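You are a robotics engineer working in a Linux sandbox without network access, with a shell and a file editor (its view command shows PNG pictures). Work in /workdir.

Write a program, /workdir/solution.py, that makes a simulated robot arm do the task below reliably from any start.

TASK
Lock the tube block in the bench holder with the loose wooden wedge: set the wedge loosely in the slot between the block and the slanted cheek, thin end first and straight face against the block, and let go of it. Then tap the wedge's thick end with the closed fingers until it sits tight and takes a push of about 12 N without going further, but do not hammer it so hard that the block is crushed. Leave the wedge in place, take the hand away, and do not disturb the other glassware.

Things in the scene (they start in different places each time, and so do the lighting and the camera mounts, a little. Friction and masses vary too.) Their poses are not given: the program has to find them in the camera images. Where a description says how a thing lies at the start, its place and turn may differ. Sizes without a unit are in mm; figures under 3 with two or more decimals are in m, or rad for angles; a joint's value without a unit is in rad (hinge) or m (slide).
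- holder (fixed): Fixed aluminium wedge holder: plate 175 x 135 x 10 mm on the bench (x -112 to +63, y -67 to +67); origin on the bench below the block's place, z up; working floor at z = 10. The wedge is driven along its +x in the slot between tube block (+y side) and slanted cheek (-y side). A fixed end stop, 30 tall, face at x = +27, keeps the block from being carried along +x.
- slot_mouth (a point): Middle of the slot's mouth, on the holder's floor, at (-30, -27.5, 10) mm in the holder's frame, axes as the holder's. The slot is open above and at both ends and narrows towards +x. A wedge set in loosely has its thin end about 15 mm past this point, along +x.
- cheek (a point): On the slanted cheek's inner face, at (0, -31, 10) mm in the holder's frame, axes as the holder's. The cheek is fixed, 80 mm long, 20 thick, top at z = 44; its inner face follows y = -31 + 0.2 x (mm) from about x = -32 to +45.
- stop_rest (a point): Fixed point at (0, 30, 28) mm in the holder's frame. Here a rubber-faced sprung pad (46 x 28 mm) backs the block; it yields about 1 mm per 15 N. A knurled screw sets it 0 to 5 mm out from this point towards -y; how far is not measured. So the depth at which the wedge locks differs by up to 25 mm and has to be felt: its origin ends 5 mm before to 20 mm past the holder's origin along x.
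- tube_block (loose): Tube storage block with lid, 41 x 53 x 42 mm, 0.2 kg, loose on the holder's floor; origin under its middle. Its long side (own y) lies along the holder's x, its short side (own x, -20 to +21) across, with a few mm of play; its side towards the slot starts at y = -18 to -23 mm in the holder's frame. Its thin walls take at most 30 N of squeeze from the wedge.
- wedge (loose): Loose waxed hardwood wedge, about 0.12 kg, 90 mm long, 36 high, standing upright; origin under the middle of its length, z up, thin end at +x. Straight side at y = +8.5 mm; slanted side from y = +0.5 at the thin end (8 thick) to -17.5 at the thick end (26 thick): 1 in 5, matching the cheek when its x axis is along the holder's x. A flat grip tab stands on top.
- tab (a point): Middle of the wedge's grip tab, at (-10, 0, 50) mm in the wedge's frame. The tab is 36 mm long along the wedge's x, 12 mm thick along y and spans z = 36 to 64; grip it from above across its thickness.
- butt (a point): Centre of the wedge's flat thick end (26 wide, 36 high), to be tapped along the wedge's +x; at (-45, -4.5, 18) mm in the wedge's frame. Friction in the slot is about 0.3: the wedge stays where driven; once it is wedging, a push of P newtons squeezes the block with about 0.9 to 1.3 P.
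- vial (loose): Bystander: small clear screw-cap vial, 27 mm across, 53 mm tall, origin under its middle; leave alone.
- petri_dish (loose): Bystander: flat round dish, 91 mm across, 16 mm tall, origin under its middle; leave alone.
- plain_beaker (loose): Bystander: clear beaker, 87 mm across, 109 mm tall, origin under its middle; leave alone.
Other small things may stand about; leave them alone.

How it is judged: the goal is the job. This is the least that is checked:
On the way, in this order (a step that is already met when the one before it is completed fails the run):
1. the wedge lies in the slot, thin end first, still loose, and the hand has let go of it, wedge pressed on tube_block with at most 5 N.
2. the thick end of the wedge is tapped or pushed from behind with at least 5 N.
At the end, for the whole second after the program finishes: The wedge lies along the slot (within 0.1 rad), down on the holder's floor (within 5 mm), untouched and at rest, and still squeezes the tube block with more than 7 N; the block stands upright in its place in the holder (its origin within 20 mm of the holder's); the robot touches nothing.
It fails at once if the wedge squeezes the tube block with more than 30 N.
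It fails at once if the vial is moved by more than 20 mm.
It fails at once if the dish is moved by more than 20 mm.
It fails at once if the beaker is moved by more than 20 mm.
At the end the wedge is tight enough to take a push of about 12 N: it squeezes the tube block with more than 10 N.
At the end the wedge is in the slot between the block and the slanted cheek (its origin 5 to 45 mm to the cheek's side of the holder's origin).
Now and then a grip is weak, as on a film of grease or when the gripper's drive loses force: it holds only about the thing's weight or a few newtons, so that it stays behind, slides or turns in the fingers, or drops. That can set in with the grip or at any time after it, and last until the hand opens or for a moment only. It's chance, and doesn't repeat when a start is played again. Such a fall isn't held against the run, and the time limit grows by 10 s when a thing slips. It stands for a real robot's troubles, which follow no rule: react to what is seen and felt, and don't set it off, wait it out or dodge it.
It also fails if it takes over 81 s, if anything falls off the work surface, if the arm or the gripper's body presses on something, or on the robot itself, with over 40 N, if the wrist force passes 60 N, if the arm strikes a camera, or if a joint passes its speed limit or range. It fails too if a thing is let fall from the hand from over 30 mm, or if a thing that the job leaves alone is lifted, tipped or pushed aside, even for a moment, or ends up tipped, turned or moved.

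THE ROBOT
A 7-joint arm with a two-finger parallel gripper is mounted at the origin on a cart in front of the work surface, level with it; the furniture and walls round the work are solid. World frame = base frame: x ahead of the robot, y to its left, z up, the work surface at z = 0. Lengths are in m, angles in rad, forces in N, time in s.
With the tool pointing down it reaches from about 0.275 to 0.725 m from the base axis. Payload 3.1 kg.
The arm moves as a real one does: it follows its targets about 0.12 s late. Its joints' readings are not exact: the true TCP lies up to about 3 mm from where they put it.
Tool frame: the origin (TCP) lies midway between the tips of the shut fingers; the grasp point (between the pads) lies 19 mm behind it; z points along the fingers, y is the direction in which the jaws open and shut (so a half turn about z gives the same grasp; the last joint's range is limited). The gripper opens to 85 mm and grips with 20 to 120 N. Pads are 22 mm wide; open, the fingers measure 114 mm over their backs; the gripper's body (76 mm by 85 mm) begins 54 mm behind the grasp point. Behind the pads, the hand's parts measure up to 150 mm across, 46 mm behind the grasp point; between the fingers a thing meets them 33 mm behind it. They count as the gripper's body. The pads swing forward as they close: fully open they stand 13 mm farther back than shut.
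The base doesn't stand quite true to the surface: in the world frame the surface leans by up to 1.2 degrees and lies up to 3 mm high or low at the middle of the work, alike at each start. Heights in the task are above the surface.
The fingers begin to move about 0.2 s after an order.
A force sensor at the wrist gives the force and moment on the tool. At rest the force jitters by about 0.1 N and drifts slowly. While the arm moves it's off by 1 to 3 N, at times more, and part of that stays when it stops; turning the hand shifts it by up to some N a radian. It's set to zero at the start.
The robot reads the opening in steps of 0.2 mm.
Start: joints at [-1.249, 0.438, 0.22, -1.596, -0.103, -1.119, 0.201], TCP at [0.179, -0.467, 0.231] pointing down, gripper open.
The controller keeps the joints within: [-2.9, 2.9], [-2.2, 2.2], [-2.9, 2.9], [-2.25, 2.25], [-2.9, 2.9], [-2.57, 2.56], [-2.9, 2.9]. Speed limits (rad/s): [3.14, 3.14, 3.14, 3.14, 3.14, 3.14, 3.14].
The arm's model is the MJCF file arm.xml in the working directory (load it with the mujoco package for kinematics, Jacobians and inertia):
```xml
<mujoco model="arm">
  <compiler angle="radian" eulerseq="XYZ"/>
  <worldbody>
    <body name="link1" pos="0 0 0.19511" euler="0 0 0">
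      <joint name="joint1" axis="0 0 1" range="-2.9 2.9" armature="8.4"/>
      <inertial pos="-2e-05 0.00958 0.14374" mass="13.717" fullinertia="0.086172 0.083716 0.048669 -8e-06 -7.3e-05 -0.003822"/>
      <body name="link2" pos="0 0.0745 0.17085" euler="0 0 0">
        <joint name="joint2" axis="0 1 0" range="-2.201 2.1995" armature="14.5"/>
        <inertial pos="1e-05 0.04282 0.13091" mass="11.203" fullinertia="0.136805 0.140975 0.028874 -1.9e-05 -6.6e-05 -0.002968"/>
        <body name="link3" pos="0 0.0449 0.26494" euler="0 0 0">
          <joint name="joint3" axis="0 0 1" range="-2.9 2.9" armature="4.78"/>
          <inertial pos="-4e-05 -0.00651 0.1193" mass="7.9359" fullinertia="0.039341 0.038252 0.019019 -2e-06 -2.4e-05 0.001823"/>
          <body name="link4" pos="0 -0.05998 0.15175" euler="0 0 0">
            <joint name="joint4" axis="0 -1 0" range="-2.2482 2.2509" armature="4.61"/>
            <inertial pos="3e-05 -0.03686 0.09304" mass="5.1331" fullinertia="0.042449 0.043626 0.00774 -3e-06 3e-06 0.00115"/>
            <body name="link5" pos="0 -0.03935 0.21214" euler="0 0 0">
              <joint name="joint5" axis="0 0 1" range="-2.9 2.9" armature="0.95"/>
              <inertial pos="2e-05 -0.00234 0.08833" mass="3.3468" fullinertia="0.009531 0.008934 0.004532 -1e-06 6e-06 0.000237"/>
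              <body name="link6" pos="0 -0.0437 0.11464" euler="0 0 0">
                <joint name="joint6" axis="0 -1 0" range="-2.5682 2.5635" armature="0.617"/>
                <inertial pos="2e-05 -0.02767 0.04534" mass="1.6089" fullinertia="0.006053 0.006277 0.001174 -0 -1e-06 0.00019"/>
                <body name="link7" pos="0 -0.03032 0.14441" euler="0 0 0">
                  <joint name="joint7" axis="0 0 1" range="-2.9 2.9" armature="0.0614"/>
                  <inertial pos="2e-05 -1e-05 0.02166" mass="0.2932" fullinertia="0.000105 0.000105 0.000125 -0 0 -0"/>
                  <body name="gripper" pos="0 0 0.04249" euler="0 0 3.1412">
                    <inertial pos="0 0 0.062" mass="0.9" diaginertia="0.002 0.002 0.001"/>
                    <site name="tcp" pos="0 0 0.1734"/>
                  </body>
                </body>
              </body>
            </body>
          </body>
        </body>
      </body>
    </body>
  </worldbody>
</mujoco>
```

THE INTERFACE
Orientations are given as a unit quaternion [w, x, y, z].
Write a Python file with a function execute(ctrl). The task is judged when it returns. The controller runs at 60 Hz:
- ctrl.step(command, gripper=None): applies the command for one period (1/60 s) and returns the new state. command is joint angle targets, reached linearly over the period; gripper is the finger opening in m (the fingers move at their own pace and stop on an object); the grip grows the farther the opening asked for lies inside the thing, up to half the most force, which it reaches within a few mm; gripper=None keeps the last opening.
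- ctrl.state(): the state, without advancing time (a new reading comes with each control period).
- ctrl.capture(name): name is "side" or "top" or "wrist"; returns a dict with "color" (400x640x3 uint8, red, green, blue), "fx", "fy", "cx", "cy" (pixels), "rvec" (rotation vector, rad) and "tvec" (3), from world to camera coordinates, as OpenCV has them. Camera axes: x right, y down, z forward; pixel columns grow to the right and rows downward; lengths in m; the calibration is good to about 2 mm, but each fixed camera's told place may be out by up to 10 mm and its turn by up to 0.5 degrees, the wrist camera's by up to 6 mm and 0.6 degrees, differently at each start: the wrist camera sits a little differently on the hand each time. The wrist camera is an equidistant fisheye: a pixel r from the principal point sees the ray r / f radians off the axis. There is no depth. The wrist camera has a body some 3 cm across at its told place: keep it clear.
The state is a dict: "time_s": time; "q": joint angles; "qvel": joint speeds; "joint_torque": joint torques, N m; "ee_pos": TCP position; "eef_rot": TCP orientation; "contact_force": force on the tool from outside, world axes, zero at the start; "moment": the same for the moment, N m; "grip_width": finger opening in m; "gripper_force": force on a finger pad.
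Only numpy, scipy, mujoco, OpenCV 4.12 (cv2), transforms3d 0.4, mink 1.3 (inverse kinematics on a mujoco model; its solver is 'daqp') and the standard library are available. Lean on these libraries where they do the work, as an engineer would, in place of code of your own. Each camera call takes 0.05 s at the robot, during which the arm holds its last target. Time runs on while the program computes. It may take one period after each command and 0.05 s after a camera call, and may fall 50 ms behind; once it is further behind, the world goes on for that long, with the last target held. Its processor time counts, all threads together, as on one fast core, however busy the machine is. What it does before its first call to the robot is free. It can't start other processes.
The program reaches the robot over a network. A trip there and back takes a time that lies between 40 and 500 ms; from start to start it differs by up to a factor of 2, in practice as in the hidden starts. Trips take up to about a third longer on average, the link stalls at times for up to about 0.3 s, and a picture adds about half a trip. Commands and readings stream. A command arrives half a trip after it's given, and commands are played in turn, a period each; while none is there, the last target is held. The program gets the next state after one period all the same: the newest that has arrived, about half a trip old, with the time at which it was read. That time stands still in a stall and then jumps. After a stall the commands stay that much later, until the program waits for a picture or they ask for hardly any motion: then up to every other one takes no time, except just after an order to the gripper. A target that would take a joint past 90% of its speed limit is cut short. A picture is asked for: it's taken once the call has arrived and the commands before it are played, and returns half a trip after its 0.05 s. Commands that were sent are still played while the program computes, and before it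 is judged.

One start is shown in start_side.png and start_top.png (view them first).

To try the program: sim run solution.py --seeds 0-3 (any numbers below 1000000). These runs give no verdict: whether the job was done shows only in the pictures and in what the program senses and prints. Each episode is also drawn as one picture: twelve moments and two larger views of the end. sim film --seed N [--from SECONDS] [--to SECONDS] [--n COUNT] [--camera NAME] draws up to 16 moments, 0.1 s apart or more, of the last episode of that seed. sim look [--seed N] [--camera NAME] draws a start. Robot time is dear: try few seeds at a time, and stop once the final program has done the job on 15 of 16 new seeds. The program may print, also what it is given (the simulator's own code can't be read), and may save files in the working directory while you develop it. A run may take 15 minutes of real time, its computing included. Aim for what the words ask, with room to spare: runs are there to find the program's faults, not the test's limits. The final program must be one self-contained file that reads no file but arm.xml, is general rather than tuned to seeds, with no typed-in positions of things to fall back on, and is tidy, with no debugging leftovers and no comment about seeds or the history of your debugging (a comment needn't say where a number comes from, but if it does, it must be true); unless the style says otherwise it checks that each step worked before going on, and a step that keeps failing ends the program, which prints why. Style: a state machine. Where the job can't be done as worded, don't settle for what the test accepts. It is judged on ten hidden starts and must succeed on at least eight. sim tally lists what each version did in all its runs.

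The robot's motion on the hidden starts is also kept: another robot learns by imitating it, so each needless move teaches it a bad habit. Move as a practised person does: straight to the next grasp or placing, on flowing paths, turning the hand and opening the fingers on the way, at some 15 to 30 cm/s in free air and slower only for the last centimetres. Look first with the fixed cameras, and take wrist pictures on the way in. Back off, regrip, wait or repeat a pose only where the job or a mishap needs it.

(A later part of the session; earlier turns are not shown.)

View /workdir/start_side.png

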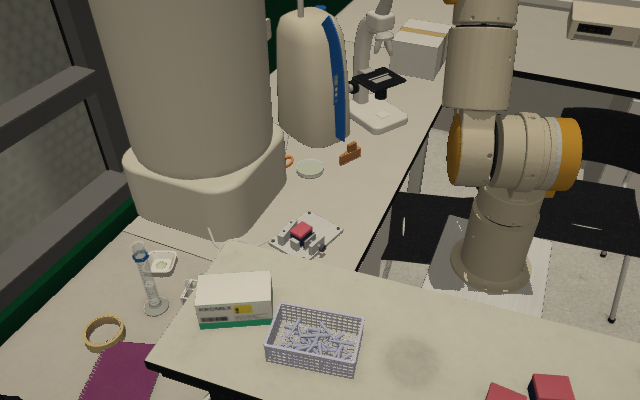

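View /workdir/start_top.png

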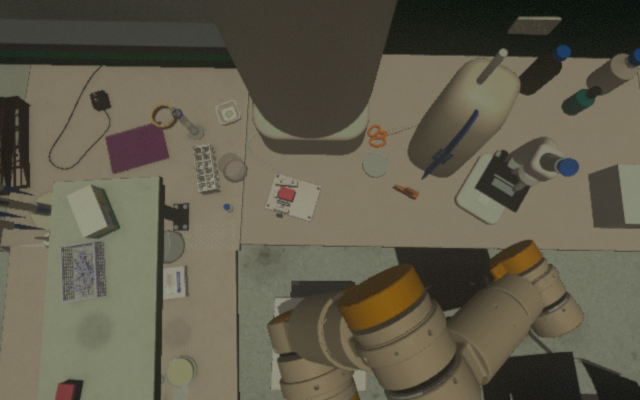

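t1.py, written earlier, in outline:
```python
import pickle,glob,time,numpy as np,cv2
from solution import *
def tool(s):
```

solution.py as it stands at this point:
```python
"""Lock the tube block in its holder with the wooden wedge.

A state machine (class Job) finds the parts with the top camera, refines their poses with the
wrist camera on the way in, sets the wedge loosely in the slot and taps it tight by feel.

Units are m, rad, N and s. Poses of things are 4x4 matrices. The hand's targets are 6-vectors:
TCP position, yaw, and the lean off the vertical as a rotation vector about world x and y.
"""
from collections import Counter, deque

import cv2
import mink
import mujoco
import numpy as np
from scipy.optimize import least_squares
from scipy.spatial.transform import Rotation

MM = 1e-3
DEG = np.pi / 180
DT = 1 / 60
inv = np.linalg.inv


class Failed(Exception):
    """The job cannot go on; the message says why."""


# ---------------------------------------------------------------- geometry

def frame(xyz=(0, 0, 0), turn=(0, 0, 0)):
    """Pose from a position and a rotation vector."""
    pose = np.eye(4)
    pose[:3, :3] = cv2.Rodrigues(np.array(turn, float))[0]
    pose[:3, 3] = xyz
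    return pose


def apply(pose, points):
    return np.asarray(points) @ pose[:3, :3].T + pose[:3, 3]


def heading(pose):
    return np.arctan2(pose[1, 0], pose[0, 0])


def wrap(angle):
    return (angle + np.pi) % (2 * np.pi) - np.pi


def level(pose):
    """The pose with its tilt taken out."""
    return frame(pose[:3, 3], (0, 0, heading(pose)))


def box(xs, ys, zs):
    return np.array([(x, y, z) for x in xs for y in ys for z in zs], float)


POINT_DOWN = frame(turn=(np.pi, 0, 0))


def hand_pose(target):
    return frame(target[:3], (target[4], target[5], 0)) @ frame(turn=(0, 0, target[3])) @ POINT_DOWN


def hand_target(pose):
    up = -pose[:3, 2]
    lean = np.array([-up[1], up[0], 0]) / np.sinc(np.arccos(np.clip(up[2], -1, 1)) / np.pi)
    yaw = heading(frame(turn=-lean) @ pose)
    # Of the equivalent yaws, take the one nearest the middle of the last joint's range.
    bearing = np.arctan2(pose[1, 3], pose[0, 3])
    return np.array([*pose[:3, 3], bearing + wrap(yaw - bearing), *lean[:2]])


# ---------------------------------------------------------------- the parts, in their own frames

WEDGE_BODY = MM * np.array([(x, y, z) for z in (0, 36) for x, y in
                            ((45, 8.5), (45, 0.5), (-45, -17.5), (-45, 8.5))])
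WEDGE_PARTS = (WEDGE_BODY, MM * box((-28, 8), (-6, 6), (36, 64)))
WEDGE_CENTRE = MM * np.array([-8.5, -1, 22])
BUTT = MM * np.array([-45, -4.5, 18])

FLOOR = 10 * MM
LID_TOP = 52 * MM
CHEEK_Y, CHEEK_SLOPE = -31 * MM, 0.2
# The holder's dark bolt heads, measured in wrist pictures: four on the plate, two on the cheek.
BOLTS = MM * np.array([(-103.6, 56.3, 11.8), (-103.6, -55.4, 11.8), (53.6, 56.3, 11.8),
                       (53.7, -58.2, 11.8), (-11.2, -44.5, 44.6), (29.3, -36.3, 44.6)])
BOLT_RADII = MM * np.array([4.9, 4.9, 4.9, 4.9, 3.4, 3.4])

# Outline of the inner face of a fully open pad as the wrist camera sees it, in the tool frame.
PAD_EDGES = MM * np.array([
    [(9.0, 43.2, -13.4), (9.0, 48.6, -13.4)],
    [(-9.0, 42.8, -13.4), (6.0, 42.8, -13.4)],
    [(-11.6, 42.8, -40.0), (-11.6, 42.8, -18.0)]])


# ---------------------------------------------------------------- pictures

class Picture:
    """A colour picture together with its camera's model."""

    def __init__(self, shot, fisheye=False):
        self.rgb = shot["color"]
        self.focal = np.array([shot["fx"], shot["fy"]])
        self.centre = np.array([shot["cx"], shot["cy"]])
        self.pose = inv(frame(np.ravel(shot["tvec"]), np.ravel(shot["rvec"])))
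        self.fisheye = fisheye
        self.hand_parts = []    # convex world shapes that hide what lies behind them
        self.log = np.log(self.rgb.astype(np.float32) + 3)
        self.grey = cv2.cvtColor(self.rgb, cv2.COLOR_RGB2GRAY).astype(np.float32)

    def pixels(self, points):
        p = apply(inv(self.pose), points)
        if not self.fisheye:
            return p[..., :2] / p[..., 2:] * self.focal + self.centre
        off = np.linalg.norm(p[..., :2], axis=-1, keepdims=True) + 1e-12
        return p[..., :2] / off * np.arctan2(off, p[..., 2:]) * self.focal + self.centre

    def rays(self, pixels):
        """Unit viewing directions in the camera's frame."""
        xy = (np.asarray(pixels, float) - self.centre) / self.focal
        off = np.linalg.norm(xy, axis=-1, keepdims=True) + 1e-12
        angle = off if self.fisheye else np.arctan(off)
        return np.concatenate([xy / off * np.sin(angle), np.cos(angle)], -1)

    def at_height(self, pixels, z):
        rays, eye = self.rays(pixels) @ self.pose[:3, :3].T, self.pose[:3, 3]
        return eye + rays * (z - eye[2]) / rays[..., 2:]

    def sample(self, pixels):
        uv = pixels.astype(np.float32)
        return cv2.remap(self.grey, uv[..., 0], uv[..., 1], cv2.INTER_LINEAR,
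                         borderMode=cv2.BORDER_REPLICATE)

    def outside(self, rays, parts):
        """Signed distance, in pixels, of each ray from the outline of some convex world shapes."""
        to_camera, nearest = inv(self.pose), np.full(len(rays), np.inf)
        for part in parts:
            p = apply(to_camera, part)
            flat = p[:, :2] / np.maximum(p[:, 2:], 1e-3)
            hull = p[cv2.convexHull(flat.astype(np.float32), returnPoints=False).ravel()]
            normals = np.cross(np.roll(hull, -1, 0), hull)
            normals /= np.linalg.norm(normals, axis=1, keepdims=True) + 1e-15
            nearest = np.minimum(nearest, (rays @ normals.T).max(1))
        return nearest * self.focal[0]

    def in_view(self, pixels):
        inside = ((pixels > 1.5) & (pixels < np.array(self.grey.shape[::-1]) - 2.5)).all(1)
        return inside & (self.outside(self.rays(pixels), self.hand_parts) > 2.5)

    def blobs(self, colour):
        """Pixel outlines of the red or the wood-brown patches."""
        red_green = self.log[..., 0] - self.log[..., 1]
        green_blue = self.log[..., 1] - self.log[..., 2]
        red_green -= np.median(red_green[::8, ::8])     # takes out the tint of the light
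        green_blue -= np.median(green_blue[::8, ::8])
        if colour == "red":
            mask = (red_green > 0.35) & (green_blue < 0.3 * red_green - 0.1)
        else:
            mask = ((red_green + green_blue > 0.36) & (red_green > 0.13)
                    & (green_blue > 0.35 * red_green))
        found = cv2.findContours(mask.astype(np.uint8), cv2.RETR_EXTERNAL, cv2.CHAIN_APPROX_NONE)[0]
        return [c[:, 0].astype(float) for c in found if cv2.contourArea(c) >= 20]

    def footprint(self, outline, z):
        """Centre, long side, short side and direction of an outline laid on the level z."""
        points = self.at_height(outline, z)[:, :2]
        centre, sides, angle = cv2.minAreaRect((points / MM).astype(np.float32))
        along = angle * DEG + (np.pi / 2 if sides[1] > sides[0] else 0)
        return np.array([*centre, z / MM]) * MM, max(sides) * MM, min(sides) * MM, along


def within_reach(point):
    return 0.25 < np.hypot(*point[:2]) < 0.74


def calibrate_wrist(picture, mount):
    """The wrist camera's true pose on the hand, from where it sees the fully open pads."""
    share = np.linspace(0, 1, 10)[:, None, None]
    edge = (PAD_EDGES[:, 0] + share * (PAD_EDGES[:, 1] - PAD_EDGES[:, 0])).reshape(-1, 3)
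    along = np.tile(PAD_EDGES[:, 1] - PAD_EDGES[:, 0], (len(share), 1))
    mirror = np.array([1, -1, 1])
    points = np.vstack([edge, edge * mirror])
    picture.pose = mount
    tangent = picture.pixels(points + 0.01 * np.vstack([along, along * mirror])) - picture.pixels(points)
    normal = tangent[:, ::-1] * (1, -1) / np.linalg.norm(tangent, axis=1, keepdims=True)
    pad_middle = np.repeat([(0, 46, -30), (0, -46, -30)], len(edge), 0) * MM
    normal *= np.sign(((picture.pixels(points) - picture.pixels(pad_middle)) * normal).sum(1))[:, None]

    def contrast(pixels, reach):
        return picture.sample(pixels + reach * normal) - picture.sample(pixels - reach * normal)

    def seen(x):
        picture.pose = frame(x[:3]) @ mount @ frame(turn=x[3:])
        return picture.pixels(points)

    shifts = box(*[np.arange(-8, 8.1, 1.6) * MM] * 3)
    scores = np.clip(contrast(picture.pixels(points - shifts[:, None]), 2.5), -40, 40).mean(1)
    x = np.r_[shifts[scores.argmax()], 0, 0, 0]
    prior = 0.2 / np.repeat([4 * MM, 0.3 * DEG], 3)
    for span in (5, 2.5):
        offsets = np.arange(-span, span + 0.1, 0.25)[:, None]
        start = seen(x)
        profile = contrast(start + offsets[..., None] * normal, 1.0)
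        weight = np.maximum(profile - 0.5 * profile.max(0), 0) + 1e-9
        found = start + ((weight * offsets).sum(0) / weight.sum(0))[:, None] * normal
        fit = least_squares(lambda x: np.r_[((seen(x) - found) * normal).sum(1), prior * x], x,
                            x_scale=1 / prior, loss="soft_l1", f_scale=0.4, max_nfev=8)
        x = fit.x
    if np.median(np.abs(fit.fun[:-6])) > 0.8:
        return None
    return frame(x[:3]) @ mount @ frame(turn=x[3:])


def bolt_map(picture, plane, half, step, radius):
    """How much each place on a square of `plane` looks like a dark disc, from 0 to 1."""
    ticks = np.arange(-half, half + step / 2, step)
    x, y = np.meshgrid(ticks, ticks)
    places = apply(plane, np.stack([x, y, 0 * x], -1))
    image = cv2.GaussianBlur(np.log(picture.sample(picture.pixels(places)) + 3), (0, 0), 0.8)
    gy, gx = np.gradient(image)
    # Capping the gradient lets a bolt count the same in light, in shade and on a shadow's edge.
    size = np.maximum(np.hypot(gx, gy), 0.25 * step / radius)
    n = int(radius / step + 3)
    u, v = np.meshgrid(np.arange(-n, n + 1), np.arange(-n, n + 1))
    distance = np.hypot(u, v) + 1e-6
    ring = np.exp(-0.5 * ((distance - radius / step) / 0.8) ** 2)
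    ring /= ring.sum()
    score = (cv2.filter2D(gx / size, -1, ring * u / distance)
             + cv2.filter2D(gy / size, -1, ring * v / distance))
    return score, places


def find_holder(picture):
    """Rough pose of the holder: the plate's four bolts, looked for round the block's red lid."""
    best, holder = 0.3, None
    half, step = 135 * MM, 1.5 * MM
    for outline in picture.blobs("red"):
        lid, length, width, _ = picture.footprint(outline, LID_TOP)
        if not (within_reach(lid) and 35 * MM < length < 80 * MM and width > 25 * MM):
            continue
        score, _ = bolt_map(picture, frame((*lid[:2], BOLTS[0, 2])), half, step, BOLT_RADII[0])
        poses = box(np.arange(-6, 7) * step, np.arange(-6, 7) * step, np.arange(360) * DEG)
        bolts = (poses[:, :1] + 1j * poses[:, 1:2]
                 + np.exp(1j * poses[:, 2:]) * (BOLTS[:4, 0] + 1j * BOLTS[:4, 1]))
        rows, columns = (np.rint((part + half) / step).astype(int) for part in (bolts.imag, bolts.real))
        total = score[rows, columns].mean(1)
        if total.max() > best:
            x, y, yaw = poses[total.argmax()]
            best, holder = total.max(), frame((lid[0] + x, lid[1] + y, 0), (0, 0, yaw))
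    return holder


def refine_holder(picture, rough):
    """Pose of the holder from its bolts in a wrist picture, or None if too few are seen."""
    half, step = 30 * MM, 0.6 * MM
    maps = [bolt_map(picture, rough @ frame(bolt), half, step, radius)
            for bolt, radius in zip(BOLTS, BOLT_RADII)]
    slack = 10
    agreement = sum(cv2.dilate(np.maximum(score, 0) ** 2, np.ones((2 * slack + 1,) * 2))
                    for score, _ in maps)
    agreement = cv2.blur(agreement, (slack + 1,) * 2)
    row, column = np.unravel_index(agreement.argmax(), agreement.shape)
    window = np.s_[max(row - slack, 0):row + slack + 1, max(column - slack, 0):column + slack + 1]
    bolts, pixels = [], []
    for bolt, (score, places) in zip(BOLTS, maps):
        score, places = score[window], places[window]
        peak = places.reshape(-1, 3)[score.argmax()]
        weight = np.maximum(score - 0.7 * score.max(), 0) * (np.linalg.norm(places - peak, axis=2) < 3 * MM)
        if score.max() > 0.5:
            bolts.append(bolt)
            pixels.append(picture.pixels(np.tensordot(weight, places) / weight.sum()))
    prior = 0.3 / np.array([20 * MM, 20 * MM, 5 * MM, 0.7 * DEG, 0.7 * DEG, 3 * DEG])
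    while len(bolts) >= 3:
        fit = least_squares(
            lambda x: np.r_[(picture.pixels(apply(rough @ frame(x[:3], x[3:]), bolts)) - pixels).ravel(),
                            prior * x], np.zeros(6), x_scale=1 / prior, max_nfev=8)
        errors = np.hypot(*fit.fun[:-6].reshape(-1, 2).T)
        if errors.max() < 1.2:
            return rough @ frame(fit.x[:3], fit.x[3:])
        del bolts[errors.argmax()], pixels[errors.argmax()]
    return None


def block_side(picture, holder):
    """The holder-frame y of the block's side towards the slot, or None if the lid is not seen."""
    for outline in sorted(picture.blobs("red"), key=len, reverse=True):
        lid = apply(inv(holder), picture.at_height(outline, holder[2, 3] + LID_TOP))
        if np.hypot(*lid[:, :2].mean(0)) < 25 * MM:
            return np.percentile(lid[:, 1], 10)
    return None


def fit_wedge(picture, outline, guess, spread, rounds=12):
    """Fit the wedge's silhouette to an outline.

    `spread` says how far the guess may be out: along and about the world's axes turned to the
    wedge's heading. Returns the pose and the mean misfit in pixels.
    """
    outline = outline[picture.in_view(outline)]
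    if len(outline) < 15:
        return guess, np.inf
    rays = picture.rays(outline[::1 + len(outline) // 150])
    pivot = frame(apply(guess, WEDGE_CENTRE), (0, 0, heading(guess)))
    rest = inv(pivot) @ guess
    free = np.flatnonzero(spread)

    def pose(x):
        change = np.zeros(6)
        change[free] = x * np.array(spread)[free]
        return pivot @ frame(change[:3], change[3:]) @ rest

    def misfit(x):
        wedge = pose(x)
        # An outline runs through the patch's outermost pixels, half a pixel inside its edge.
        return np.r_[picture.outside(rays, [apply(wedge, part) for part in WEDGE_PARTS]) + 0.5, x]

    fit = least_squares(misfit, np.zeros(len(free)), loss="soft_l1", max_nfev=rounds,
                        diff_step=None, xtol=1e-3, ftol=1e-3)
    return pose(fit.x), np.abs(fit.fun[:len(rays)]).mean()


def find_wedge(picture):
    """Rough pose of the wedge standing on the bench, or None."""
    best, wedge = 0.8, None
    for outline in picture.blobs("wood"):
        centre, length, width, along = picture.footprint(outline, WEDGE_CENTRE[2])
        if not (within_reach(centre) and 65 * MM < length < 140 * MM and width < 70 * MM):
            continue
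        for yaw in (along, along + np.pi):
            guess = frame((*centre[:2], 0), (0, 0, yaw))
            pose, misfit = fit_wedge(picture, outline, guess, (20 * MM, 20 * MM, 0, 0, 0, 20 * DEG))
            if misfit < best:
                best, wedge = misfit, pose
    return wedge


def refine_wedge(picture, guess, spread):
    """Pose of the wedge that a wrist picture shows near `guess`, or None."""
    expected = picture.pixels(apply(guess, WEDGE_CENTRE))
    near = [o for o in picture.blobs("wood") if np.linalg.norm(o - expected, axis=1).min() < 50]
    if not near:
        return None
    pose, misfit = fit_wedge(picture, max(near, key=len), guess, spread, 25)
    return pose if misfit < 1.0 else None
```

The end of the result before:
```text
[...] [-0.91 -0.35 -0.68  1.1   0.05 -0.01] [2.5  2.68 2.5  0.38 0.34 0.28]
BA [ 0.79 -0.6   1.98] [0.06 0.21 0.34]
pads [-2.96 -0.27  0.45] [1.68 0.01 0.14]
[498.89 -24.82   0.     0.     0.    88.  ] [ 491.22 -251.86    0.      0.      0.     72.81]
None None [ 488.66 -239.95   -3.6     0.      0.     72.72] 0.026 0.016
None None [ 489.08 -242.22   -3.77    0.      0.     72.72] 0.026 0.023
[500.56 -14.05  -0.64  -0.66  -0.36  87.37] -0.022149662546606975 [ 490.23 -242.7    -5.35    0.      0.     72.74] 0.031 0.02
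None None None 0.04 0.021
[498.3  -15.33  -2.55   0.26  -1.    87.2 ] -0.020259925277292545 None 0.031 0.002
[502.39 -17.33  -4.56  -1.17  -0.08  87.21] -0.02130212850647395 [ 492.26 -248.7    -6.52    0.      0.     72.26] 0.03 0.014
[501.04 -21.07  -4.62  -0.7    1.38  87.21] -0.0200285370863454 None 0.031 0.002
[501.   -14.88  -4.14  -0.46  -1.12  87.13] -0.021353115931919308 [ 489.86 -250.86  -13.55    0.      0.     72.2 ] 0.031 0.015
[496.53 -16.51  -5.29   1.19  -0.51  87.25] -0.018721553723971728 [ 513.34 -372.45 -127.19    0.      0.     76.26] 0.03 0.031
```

```bash
cd /workdir; cat > t2.py <<'E'
from t1 import *
import solution
d=pickle.load(open('data/p1_497_-28.pkl','rb'));P=d['pics']
d0=pickle.load(open('data/p0_2_988.pkl','rb'))
mount=inv(tool(d0['state']))@Picture(d0['wrist'],True).pose
x=pickle.load(open('data/ba3.pkl','rb'));Mb=mount@inv(frame(x[3:6],x[:3]))
for shot in (d0['wrist'],P[1][0]):
  w=Picture(shot,True);w.pose=Mb
  for sg in (1,-1):
    for e,ax in zip(PAD_EDGES,(2,1,1)):
        o=[]
        for u in np.linspace(0,1,7):
            p=e[0]+u*(e[1]-e[0]);s=np.arange(-3,3,.02)*MM;pts=np.tile(p,(len(s),1));pts[:,ax]+=s;pts[:,1]*=sg
            g=w.sample(w.pixels(pts[None]))[0];dg=np.abs(np.gradient(g));wt=np.maximum(dg-.3*dg.max(),0)
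            o.append((p[ax]+(wt*s).sum()/wt.sum())*1e3)
        print(sg,ax,np.array(o))
E
python t2.py
```

```text
1 2 [-14.34 -14.29 -14.36 -14.4  -14.49 -14.53 -14.15]
1 1 [43.01 42.95 43.05 42.94 43.37 43.08 42.79]
1 1 [42.58 40.86 42.93 43.17 43.4  43.29 43.13]
-1 2 [-14.23 -13.32 -12.89 -12.79 -12.64 -12.78 -12.82]
-1 1 [43.16 42.96 43.3  43.09 42.81 43.13 42.93]
-1 1 [43.73 43.66 43.46 43.71 43.67 43.56 43.46]
1 2 [-14.36 -13.81 -13.84 -13.65 -13.75 -13.75 -13.66]
1 1 [43.2  42.96 42.97 42.91 43.04 43.08 42.81]
1 1 [43.14 43.14 43.07 43.13 43.12 43.3  43.23]
-1 2 [-13.75 -13.28 -13.17 -12.95 -12.75 -12.77 -12.83]
-1 1 [43.17 42.97 43.02 43.09 42.91 43.03 42.92]
-1 1 [43.61 43.58 43.52 43.6  43.56 43.51 43.43]
```

```bash
cd /workdir; python - <<'E'
s=open('solution.py').read()
s=s.replace('''    [(9.0, 43.2, -13.4), (9.0, 48.6, -13.4)],
    [(-9.0, 42.8, -13.4), (6.0, 42.8, -13.4)],
    [(-11.6, 42.8, -40.0), (-11.6, 42.8, -18.0)]])''','''    [(10.0, 43.6, -13.4), (10.0, 48.0, -13.4)],
    [(-7.0, 43.05, -13.4), (7.0, 43.05, -13.4)],
    [(-10.6, 43.35, -38.0), (-10.6, 43.35, -18.0)]])''')
s=s.replace("prior = 0.2 / np.repeat([4 * MM, 0.3 * DEG], 3)","prior = 0.6 / np.repeat([6 * MM, 0.3 * DEG], 3)")
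s=s.replace('''x_scale=1 / prior, loss="soft_l1", f_scale=0.4, max_nfev=8)''','''x_scale=1 / prior, loss="soft_l1", f_scale=0.6, max_nfev=6)''')
open('solution.py','w').write(s)
E
export OMP_NUM_THREADS=1 OPENBLAS_NUM_THREADS=1; python t1.py
```

```text
[ 4.79  4.42  0.35  0.03 -0.08  0.28] [487.14 162.15   0.     0.     0.    96.  ] [ 482.14 -357.42    0.      0.      0.     75.3 ] [0.04 0.05 0.02]
[ 5.73 -2.09  1.23  0.02  0.14  0.32] [513.03  61.22   0.     0.     0.    74.  ] [ 603.07 -112.89    0.      0.      0.     39.69] [0.03 0.05 0.02]
[ 1.96 -0.34  2.06  0.06  0.05  0.02] [498.89 -24.82   0.     0.     0.    88.  ] [ 491.22 -251.86    0.      0.      0.     72.81] [0.03 0.08 0.02]
[ 7.31 -0.75 -1.4   0.02 -0.14 -0.36] [508.19 105.29   0.     0.     0.    76.  ] [ 456.52 -206.84    0.      0.      0.     50.35] [0.03 0.05 0.02]
[ 2.73 -2.36  3.55  0.01  0.15 -0.02] [445.89 113.78   0.     0.     0.    83.  ] [ 479.57 -290.86    0.      0.      0.     95.26] [0.03 0.05 0.03]
[ 1.61 -0.58 -5.25 -0.04  0.11 -0.01] [483.29 117.7    0.     0.     0.    75.  ] [ 498.8  -152.9     0.      0.      0.     69.88] [0.03 0.05 0.02]
[-1.34 -1.58 -3.48 -0.07 -0.06 -0.31] [523.29  55.83   0.     0.     0.    80.  ] [ 526.68 -132.06    0.      0.      0.     54.6 ] [0.03 0.05 0.02]
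[ 2.56  1.89  0.61  0.05 -0.06  0.31] [476.17  77.97   0.     0.     0.    80.  ] [ 496.97 -174.09    0.      0.      0.     58.07] [0.03 0.05 0.02]
[ 3.17 -0.17 -0.29  0.01  0.01  0.03] [2.53 2.13 2.73 0.04 0.1  0.25]
BA [ 0.79 -0.6   1.98] [0.06 0.21 0.34]
pads [ 2.21 -0.17  1.8 ] [ 0.01 -0.01  0.15]
[498.89 -24.82   0.     0.     0.    88.  ] [ 491.22 -251.86    0.      0.      0.     72.81]
None None [ 488.68 -243.31   -3.76    0.      0.     72.73] 0.026 0.019
None None [ 489.03 -244.18   -3.92    0.      0.     72.74] 0.025 0.024
[498.61 -14.77  -2.34   0.78   0.23  87.33] -0.022298387678402743 [ 487.41 -243.74   -8.26    0.      0.     72.52] 0.031 0.025
None None None 0.04 0.024
[498.28 -17.26  -3.84   0.24   0.54  87.21] -0.020235332785047532 None 0.031 0.003
[499.61 -17.31  -4.43   0.3   -0.05  87.2 ] -0.02148610955732668 [ 489.4  -249.32   -6.98    0.      0.     72.46] 0.031 0.019
[500.01 -18.12  -4.05  -0.12  -0.01  87.19] -0.02005993814680691 None 0.031 0.002
[498.59 -17.26  -4.68   0.54  -0.01  87.11] -0.02147581933953191 [ 487.55 -252.51   -8.61    0.      0.     72.41] 0.031 0.021
[499.18 -18.09  -3.9   -0.05   0.14  87.26] -0.01883377327578163 [ 520.59 -382.41 -127.3     0.      0.     75.96] 0.031 0.032
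```

```bash
cd /workdir; python - <<'E'
s=open('solution.py').read()
s=s.replace('''    [(10.0, 43.6, -13.4), (10.0, 48.0, -13.4)],''','''    [(9.4, 43.6, -13.4), (9.4, 48.0, -13.4)],''').replace("[(-10.6, 43.35, -38.0), (-10.6, 43.35, -18.0)]","[(-11.2, 43.35, -38.0), (-11.2, 43.35, -18.0)]")
s=s.replace('''max_nfev=rounds,
                        diff_step=None, xtol=1e-3, ftol=1e-3)
    return pose(fit.x), np.abs(fit.fun[:len(rays)]).mean()''','''max_nfev=rounds,
                        xtol=1e-3, ftol=1e-3)
    return pose(fit.x), np.abs(fit.fun[:len(rays)]).mean() if np.abs(fit.x).max() < 3 else np.inf''')
s+='''

# ---------------------------------------------------------------- the arm

# Keep-out boxes round the room's tall fixed furniture, measured in the camera pictures:
# middle of the front face (x, y), direction of depth, depth, width, height.
FURNITURE = (
    (0.655, 0.045, 0 * DEG, 0.40, 0.41, 0.90),       # water tank
    (0.608, -0.386, -24 * DEG, 0.25, 0.21, 0.40),    # water purifier
    (0.565, -0.367, -24 * DEG, 0.05, 0.02, 0.30),    # its fin
    (0.452, -0.556, -30 * DEG, 0.24, 0.17, 0.50))    # microscope
CLEARANCE = 10 * MM

SPEED = 0.19        # mean speeds of a free move; the peaks are half as high again
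TURN_RATE = 1.2


class Arm:
    """Streams smooth hand paths to the controller and keeps the latest readings."""

    def __init__(self, ctrl):
        self.model, self.pairs = self.build_model()
        self.joints = mink.Configuration(self.model)
        self.trial = mink.Configuration(self.model)
        self.reach = mink.FrameTask("tcp", "site", 1.0, 0.5, lm_damping=1e-3)
        self.elbow = mink.PostureTask(self.model, [0, 0, 0.02, 0, 0, 0, 0])
        self.limits = [mink.ConfigurationLimit(self.model, min_distance_from_limits=0.05)]
        self.ctrl = ctrl
        self.state = ctrl.state()
        self.joints.update(self.state["q"])
        self.elbow.set_target(self.state["q"])
        self.target = hand_target(self.pose)
        self.forces = deque([self.state["contact_force"]], maxlen=12)
        self.zero = np.zeros(3)

    @staticmethod
    def build_model():
        """The arm's model with simple hulls round the wrist and the hand, and the furniture."""
        spec = mujoco.MjSpec.from_file("arm.xml")
        kind = mujoco.mjtGeom
        hand, wrist = spec.body("gripper"), spec.body("link6")
        tcp = spec.site("tcp").pos
        wrist.add_geom(type=kind.mjGEOM_CYLINDER, size=[0.049, 0, 0], fromto=[0, -0.063, 0, 0, 0.11, 0])
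        hand.add_geom(type=kind.mjGEOM_CYLINDER, size=[0.04, 0, 0], fromto=[0, 0, -0.18, 0, 0, 0])
        hand.add_geom(type=kind.mjGEOM_SPHERE, size=[0.022, 0, 0], pos=tcp + [0.08, 0.004, -0.143])
        for half, behind in (((0.038, 0.043, 0.05), 0.123), ((0.02, 0.07, 0.03), 0.08),
                             ((0.012, 0.04, 0.025), 0.025)):
            hand.add_geom(type=kind.mjGEOM_BOX, size=half, pos=tcp - [0, 0, behind])
        for x, y, yaw, depth, width, height in FURNITURE:
            spec.worldbody.add_geom(
                type=kind.mjGEOM_BOX, size=np.array([depth, width, height]) / 2,
                pos=apply(frame((x, y, 0), (0, 0, yaw)), (depth / 2, 0, height / 2)),
                quat=[np.cos(yaw / 2), 0, 0, np.sin(yaw / 2)])
        model = spec.compile()
        fixed = model.geom_bodyid == 0
        return model, [(a, b) for a in np.flatnonzero(fixed) for b in np.flatnonzero(~fixed)]

    # -- readings

    @property
    def pose(self):
        turn = Rotation.from_quat(self.state["eef_rot"], scalar_first=True)
        return frame(self.state["ee_pos"], turn.as_rotvec())

    @property
    def opening(self):
        return self.state["grip_width"]

    @property
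    def force(self):
        """Lightly smoothed force on the hand since the last tare."""
        return np.mean(list(self.forces)[-4:], axis=0) - self.zero

    def tare(self):
        self.zero = np.mean(self.forces, axis=0)

    # -- planning

    def solve(self, joints, pose, rounds):
        self.reach.set_target(mink.SE3.from_matrix(pose))
        for _ in range(rounds):
            velocity = mink.solve_ik(joints, [self.reach, self.elbow], DT, "daqp", 1e-5, limits=self.limits)
            joints.integrate_inplace(velocity, DT)

    def clearance(self, pose):
        """Distance from the furniture with the hand at `pose`; negative if it is out of reach."""
        target = hand_target(pose)
        bearing = np.arctan2(target[1], target[0])
        self.trial.update(np.array([bearing, 0.8, 0.2, -1.5, -0.2, -0.85,
                                    np.clip(bearing - target[3], -2.8, 2.8)]))
        self.solve(self.trial, pose, 5)
        if np.abs(self.reach.compute_error(self.trial)).max() > 2e-3:
            return -1.0
        return min(mujoco.mj_geomDistance(self.model, self.trial.data, a, b, 0.05, None)
                   for a, b in self.pairs)

    def lean_clear(self, pose, limit, pivot=None):
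        """`pose`, leant towards the base just enough to clear the furniture; None if `limit` won't do."""
        pivot = pose[:3, 3] if pivot is None else pivot
        axis = np.array([pivot[1], -pivot[0], 0]) / np.hypot(*pivot[:2])
        for lean in (0, limit / 3, 2 * limit / 3, limit):
            leant = frame(pivot, lean * axis) @ frame(-pivot) @ pose
            room = self.clearance(leant)
            if room >= CLEARANCE:
                return leant
            if room + 0.4 * (limit - lean) < CLEARANCE:
                break
        return None

    # -- moving

    def send(self, target, opening=None):
        self.target = target
        self.solve(self.joints, hand_pose(target), 2)
        self.state = self.ctrl.step(self.joints.q, opening)
        self.forces.append(self.state["contact_force"])

    def hold(self, seconds, until=None, opening=None):
        """Stay put for at most `seconds`; True as soon as `until()` holds."""
        for _ in range(round(seconds / DT)):
            self.send(self.target, opening)
            if until and until():
                return True
        return False

    def move(self, *legs, stop=None, fingers=None):
        """Flow through legs of (pose, mean speed), each blending into the next.

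        `fingers` is (leg number, opening), ordered as that leg begins. If `stop()` comes true the
        hand brakes on its path and True is returned.
        """
        origin, last, timing, end = self.target, self.target, [], 0.0
        for pose, speed in legs:
            change = hand_target(pose) - last
            last = last + change
            seconds = max(np.linalg.norm(change[:3]) / speed, abs(change[3]) / TURN_RATE,
                          2 * np.linalg.norm(change[4:]) / TURN_RATE, 0.35)
            start = end - 0.35 * min(seconds, timing[-1][1]) if timing else 0.0
            timing.append((start, seconds, change))
            end = start + seconds
        time, rate, braking = 0.0, 1.0, 0.0
        while time < end and rate > 0:
            time += rate * DT
            target = origin + sum(progress((time - start) / seconds) * change
                                  for start, seconds, change in timing)
            speed = np.linalg.norm(target[:3] - self.target[:3]) / DT
            self.send(target, fingers[1] if fingers and time >= timing[fingers[0]][0] else None)
            if not braking and stop and stop():
                braking = 2.0 * DT / max(speed, 1e-3)     # slows at 2 m/s^2
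            rate -= braking
        return braking > 0

    def arrived(self, tolerance):
        return np.linalg.norm(self.state["ee_pos"] - self.target[:3]) < tolerance


def progress(u, ramp=0.35):
    """Share of a leg done at share `u` of its time: smooth ramps about an even speed."""
    u = min(max(u, 0.0), 1.0)
    if u > 0.5:
        return 1 - progress(1 - u, ramp)
    if u < ramp:
        return (u - ramp / np.pi * np.sin(np.pi * u / ramp)) / 2 / (1 - ramp)
    return (u - ramp / 2) / (1 - ramp)


# ---------------------------------------------------------------- the job

class Grip:
    """A way to hold the tab: the hand's pose in the wedge's frame and the width between the pads."""

    def __init__(self, yaw, pitch):
        self.across = yaw == 0
        self.width = 12 * MM if self.across else 36 * MM
        self.open = self.width + (22 * MM if self.across else 16 * MM)
        # The pads' lowest corners stay 5 mm above the wedge's body.
        height = (41 + 11 * abs(np.sin(pitch))) * MM
        middle = frame((WEDGE_CENTRE[0] if self.across else -10 * MM, 0, 52 * MM), (0, 0, yaw))
        self.pose = (middle @ frame(turn=(0, pitch, 0)) @ POINT_DOWN
                     @ frame((0, 0, (52 * MM - height) / np.cos(pitch))))


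# In order of preference. The tab is held by its ends only where furniture leaves no room
# for the hand to straddle its thickness.
GRIPS = ([Grip(0, pitch * DEG) for pitch in (0, -12, 12, -24, 24)]
         + [Grip(np.pi / 2 * side, pitch * DEG) for pitch in (12, 24, 36) for side in (1, -1)])

CARRY_HEIGHT = 28 * MM      # of the wedge's underside: clears the dish and the holder's plate
ENTRY_X = -90 * MM          # the wedge's origin in the holder's frame, before the slot ...
LOOSE_X = -60 * MM          # ... and set loosely in it
BUMP = 9.0                  # a force that free motion does not give
TOUCH = 3.5
PROOF = 12.0                # the push that the wedge must take
DRIVE = 16.0                # the last tap's force: a squeeze of 14 to 21 N
WEDGING_STIFFNESS = 3.0 / MM    # the pad's 15 N/mm through the 1-in-5 taper
MAX_VISITS = 4


class Job:
    """Each state is a method that does one step, checks it and returns the next state."""

    def __init__(self, ctrl):
        self.ctrl = ctrl
        self.arm = Arm(ctrl)
        self.told_mount = self.mount = None     # the wrist camera on the hand
        self.holder = self.wedge = None         # latest poses in the world
        self.holder_seen_close = False
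        self.slot_side = -23 * MM               # the block's side; the narrowest slot until seen
        self.grip = None
        self.depth = self.push = 0.0            # how far the fingers got, and with what force

    def run(self):
        state, visits = self.survey, Counter()
        while state:
            name = state.__name__
            visits[name] += 1
            if visits[name] > (12 if state == self.tap else MAX_VISITS):
                raise Failed(f"step '{name}' keeps failing")
            self.say(name)
            state = state()

    def say(self, text):
        print(f"{self.arm.state['time_s']:5.1f} s  {text}")

    # -- helpers

    def wrist_picture(self):
        """A wrist picture, and the hand's pose when it was taken."""
        picture = Picture(self.ctrl.capture("wrist"), fisheye=True)
        hand = picture.pose @ inv(self.told_mount)
        picture.pose = hand @ self.mount
        inner = self.arm.opening / 2
        fingers = [box((-12 * MM, 12 * MM), (side * inner, side * (inner + 16 * MM)), (0, -60 * MM))
                   for side in (1, -1)]
        linkage = MM * box((-20, 20), (-75, 75), (-38, -110))
        picture.hand_parts = [apply(hand, part) for part in (*fingers, linkage)]
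        return picture, hand

    def bumped(self):
        return np.linalg.norm(self.arm.force) > BUMP

    def dropped(self):
        return self.arm.opening < self.grip.width - 4 * MM

    def in_slot(self, x, lift=0.0):
        """The wedge's pose with its origin at x, midway between the cheek and the block."""
        on_cheek = CHEEK_Y + CHEEK_SLOPE * LOOSE_X + 8.5 * MM
        y = (on_cheek + self.slot_side - 8.5 * MM) / 2 + CHEEK_SLOPE / 2 * (x - LOOSE_X)
        return level(self.holder @ frame((x, y, FLOOR + lift)))

    def holding(self, wedge, limit=4 * DEG):
        """The hand's pose that puts the held wedge at `wedge`, clear of the furniture, or None."""
        return self.arm.lean_clear(wedge @ self.grip.pose, limit, apply(wedge, WEDGE_CENTRE))

    def above_tab(self):
        """The hand's pose for a look at the wedge on the way to the grip, or None."""
        hand = frame((0, 0, 25 * MM)) @ self.wedge @ self.grip.pose @ frame((-14 * MM, 0, -42 * MM))
        return self.arm.lean_clear(hand, 6 * DEG)

    def grip_fits(self):
        return all(pose() is not None for pose in (
            lambda: self.holding(self.wedge), lambda: self.holding(self.in_slot(LOOSE_X)), self.above_tab))

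    def behind_butt(self, x, lift=0.0):
        """The hand's pose with the shut fingertips' front edge at the holder's x, on the butt's track."""
        y = CHEEK_Y + CHEEK_SLOPE * x + 13 * MM
        edge = level(self.holder @ frame((x, y, FLOOR + 15 * MM + lift)))
        return edge @ frame(turn=(0, -8 * DEG, 0)) @ POINT_DOWN @ self.finger_lean @ frame((-11 * MM, 0, 0))

    def finger_x(self):
        return apply(inv(self.holder) @ self.arm.pose, (11 * MM, 0, 0))[0]

    def thrust(self):
        return -self.arm.force @ self.holder[:3, 0]

    # -- states

    def survey(self):
        """Find the holder and the wedge from above, and calibrate the wrist camera on the pads."""
        top = Picture(self.ctrl.capture("top"))
        wrist = Picture(self.ctrl.capture("wrist"), fisheye=True)
        self.arm.state = self.ctrl.state()
        self.told_mount = inv(self.arm.pose) @ wrist.pose
        self.mount = calibrate_wrist(wrist, self.told_mount)
        self.holder, self.wedge = find_holder(top), find_wedge(top)
        for name, found in (("pads", self.mount), ("holder", self.holder), ("wedge", self.wedge)):
            if found is None:
                self.say(f"cannot make out the {name}")
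                return self.survey
        return self.approach

    def approach(self):
        """Go above the tab, turning the hand and setting the fingers on the way, and look again."""
        for self.grip in GRIPS:
            if self.grip_fits():
                break
        else:
            raise Failed("the furniture leaves no room to grip the wedge")
        if self.arm.move((self.above_tab(), SPEED), fingers=(0, self.grip.open), stop=self.bumped):
            raise Failed("the hand met something on its way to the wedge")
        picture, _ = self.wrist_picture()
        wedge = refine_wedge(picture, self.wedge, (15 * MM, 15 * MM, 4 * MM, 0, 0, 6 * DEG))
        if wedge is None:
            return self.search
        if not self.holder_seen_close:
            # The top camera is out by much the same at the holder as at the wedge.
            self.holder[:3, 3] += wedge[:3, 3] - self.wedge[:3, 3]
        self.wedge = wedge
        return self.grasp if self.holding(wedge) is not None else self.approach

    def grasp(self):
        arm, hand = self.arm, self.holding(self.wedge)
        arm.tare()
        if arm.move((frame((0, 0, 0)) @ hand @ frame((0, 0, -26 * MM)), 0.12), (hand, 0.06), stop=self.bumped):
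            self.say("the fingers landed on something")
            return self.search
        arm.hold(0.4, until=lambda: arm.arrived(2 * MM))
        arm.hold(1.5, opening=0.0, until=lambda: self.dropped() or (
            arm.state["gripper_force"] > 15 and arm.opening < self.grip.width + 2 * MM))
        if abs(arm.opening - self.grip.width) > 3 * MM:
            self.say(f"missed the tab: the fingers stand {arm.opening / MM:.1f} mm apart")
            return self.search
        return self.carry

    def carry(self):
        """Lift the wedge, bring it before the slot, and look at the holder and at the grip."""
        arm = self.arm
        entry = self.in_slot(ENTRY_X, CARRY_HEIGHT - FLOOR)
        lifted = self.wedge.copy()
        lifted[2, 3] = entry[2, 3]
        legs = [(self.holding(lifted, 9 * DEG), 0.06), (self.holding(entry, 9 * DEG), SPEED)]
        if arm.move(*legs, stop=lambda: self.dropped() or self.bumped()):
            self.say("lost the wedge" if self.dropped() else "the wedge met something")
            return self.search
        picture, hand = self.wrist_picture()
        holder = refine_holder(picture, level(self.holder))
        if holder is None:
            raise Failed("cannot make out the holder's bolts")
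        self.holder, self.holder_seen_close = holder, True
        self.slot_side = np.clip(block_side(picture, holder) or -23 * MM, -24 * MM, -16 * MM)
        expected = hand @ inv(self.grip.pose)
        held = refine_wedge(picture, expected, (5 * MM, 1 * MM, 8 * MM, 0, 8 * DEG, 1 * DEG))
        self.say(f"held {show(inv(expected) @ held) if held is not None else None} side {self.slot_side / MM:.1f}")
        return self.set_down

    def set_down(self):
        """Slide the thin end into the slot, lower the wedge onto the floor and let go."""
        arm = self.arm
        arm.tare()
        over, down = (self.holding(self.in_slot(LOOSE_X, lift)) for lift in (7 * MM, -1 * MM))
        arm.move((over, 0.05), (down, 0.015), stop=lambda: self.dropped() or arm.force[2] > TOUCH or self.bumped())
        arm.hold(0.4, until=lambda: arm.force[2] > TOUCH or arm.arrived(1.0 * MM))
        self.say(f"set {show(inv(self.holder) @ arm.pose @ inv(self.grip.pose))} {arm.force}")
        arm.hold(1.5, opening=self.grip.open, until=lambda: arm.opening > self.grip.width + 8 * MM)
        self.wedge = self.in_slot(LOOSE_X)
        return self.line_up

    def line_up(self):
        """Hop over the tab to behind the butt, shutting the fingers, and check how the wedge lies."""
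        arm = self.arm
        self.finger_lean = np.eye(4)
        butt = apply(inv(self.holder) @ self.wedge, BUTT)[0]
        up = frame((0, 0, 34 * MM)) @ hand_pose(arm.target)
        legs = [(up, 0.08), (self.behind_butt(butt - 14 * MM, 56 * MM), 0.12),
                (self.behind_butt(butt - 12 * MM), 0.1)]
        arm.tare()
        if arm.move(*legs, fingers=(1, 0.0), stop=self.bumped):
            return self.search
        picture, _ = self.wrist_picture()
        wedge = refine_wedge(picture, self.wedge, (8 * MM, 5 * MM, 2 * MM, 0, 0, 6 * DEG))
        self.say(f"lies {show(inv(self.holder) @ wedge) if wedge is not None else None}")
        if wedge is None:
            return self.search
        self.wedge = wedge
        return self.drive

    def drive(self):
        """Slide the wedge through its free travel until it bites."""
        arm = self.arm
        arm.tare()
        x = apply(inv(self.holder) @ hand_pose(arm.target), (11 * MM, 0, 0))[0]
        speed = 0.0
        while self.thrust() < 4.0:
            wanted = np.clip(3.0 * (-60 * MM - x), 0.010, 0.07)
            speed = min(speed + 0.3 * DT, wanted)
            x += speed * DT
            if x > -58 * MM:
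                x = max(min(x, self.finger_x() + 4.5 * MM), x - speed * DT)
            if x > -15 * MM:
                raise Failed("the wedge does not bite")
            arm.send(hand_target(self.behind_butt(x)))
        self.depth, self.push = self.finger_x(), self.thrust()
        for _ in range(20):
            arm.send(arm.target)
            self.depth, self.push = max(self.depth, self.finger_x()), max(self.push, self.thrust())
        self.say(f"bit at {self.depth / MM:.1f} mm with {self.push:.1f} N")
        return self.tap

    def tap(self):
        arm = self.arm
        before, held = self.depth, self.push
        goal = self.depth + np.clip((DRIVE - self.push) / WEDGING_STIFFNESS, 0.5 * MM, 2.0 * MM)
        self.push = 0.0

        def feel():
            self.depth, self.push = max(self.depth, self.finger_x()), max(self.push, self.thrust())
            return self.thrust() > DRIVE

        arm.move((self.behind_butt(before - 7 * MM), 0.03))
        arm.move((self.behind_butt(goal), 0.02))
        arm.hold(1.0, until=lambda: feel() or self.finger_x() > goal - 0.2 * MM)
        self.say(f"tap to {self.depth / MM:.1f} mm (goal {goal / MM:.1f}) with {self.push:.1f} N")
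        return self.withdraw if held > 14 else self.tap

    def withdraw(self):
        arm = self.arm
        arm.move((self.behind_butt(self.depth - 18 * MM), 0.05), (self.behind_butt(self.depth - 40 * MM, 0.09), 0.15))
        picture, _ = self.wrist_picture()
        x = self.depth - BUTT[0]
        guess = level(self.holder @ frame((x, CHEEK_Y + CHEEK_SLOPE * x + 8.5 * MM, FLOOR)))
        wedge = refine_wedge(picture, guess, (8 * MM, 5 * MM, 2 * MM, 0, 0, 6 * DEG))
        self.say(f"ends {show(inv(self.holder) @ wedge) if wedge is not None else None} guess {show(inv(self.holder) @ guess)}")
        return None

    def search(self):
        raise Failed("search")


def show(T):
    return np.r_[T[:3, 3] * 1e3, Rotation.from_matrix(T[:3, :3]).as_euler("xyz", degrees=True)].round(1).tolist()


def execute(ctrl):
    try:
        Job(ctrl).run()
    except Failed as why:
        print(f"Stopped: {why}")
'''
open('solution.py','w').write(s)
E
cat > mkdev.py <<'E'
import sys
s=open('solution.py').read()
s+='''

_execute=execute
def execute(ctrl):
    import pickle,traceback,os
    rec=dict(log=[],pics=[])
    class P:
        def step(self,q,g=None):
            st=ctrl.step(q,g);rec['log'].append((np.array(q),g,st));return st
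        def state(self): return ctrl.state()
        def capture(self,n):
            c=ctrl.capture(n);rec['pics'].append((n,c,ctrl.state(),len(rec['log'])));return c
    job=None
    try:
        job=Job(P());job.run()
    except Failed as why: print('Stopped:',why)
    except Exception: print(traceback.format_exc())
    finally:
        rec.update(holder=job.holder,mount=job.mount,told=job.told_mount,wedge=job.wedge)
        name='data/r_%d.pkl'%(int(abs(rec['pics'][0][1]['tvec']).sum()*1e7)%100000*100+os.getpid()%100)
        pickle.dump(rec,open(name,'wb'));print(name)
'''
if len(sys.argv)>1: s+=open(sys.argv[1]).read()
open('dev.py','w').write(s)
E
cat > t3.py <<'E'
from t1 import *
import pickle
class C:
    def state(s): return pickle.load(open('data/p0_2_988.pkl','rb'))['state']
j=Job(C())
for name,h,w in [('0',(.513,.061,74),(.6,-.115,40)),('14',(.55,.13,92),(.558,-.34,45)),('23',(.545,.1,78),(.572,-.33,65)),('41',(.45,.12,92),(.555,-.328,100)),('24',(.45,.13,87),(.55,-.337,72)),('25',(.5,.05,85),(.467,-.405,100)),('28',(.585,.18,73),(.43,-.13,95)),('55',(.565,.02,80),(.37,-.32,88)),('31',(.54,-.1,87),(.5,-.365,112)),('57',(.51,-.08,82),(.505,-.395,75)),('49',(.47,.14,88),(.565,-.265,85)),('30',(.51,0,88),(.52,-.348,88)),('44',(.52,0,95),(.555,-.305,75)),('3',(.5,-.02,88),(.49,-.25,72))]:
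    j.holder=frame((*h[:2],0),(0,0,h[2]*DEG));j.wedge=frame((*w[:2],0),(0,0,w[2]*DEG));t=time.process_time()
    for k,j.grip in enumerate(GRIPS):
        if j.grip_fits():break
    else:k=None
    print(name,k,round(time.process_time()-t,3),np.array([j.arm.clearance(j.wedge@g.pose)*1e3 for g in GRIPS]).round(0))
E
python t3.py
```

```text
0 1 0.007 [  -24.    -2.   -48.     0.  -104.     2.   -53.     8.   -77. -1000. -1000.]
14 None 0.016 [  -35.   -26.   -31.   -23.   -48.    -3.   -52. -1000. -1000.     7. -1000.]
23 None 0.019 [  -21.   -34.   -15.   -39.   -15.   -14.   -72.    -5. -1000.    -4. -1000.]
41 None 0.018 [  -15.   -46.    -0. -1000.     0.   -21.   -47.   -14. -1000.   -14. -1000.]
24 7 0.019 [  -21.   -35.   -18.   -46.    -8.    -1.   -56.     9. -1000.     9. -1000.]
25 0 0.004 [   17.   -40.    28.   -98.    28.     3.    -5.    10.   -55.    19. -1000.]
28 5 0.017 [   50.    50.    50.    50.    50.    50.    50.    50.    30. -1000.   -34.]
55 5 0.02 [   50.    50.    50.    39. -1000.    50.    50.    50.    44. -1000.   -14.]
31 7 0.016 [   -9.   -18.    -0. -1000.     0.     0.   -24.    27.   -55.    27. -1000.]
57 7 0.021 [    7.   -35.    -3.   -73.   -21.     7.   -39.     0. -1000.    24. -1000.]
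49 0 0.006 [   12.    -7.     0.   -34.    19.     0.   -29.    17. -1000.    25. -1000.]
30 5 0.015 [  -20.   -28.   -11.   -54.    -1.     0.   -42.    28. -1000.    29. -1000.]
44 4 0.011 [    0.   -19.     9.   -21.     0.     3.   -48.    13. -1000.     0. -1000.]
3 0 0.003 [   50.    48.    50.    40.    50.    50.    17.    50.   -34. -1000. -1000.]
```

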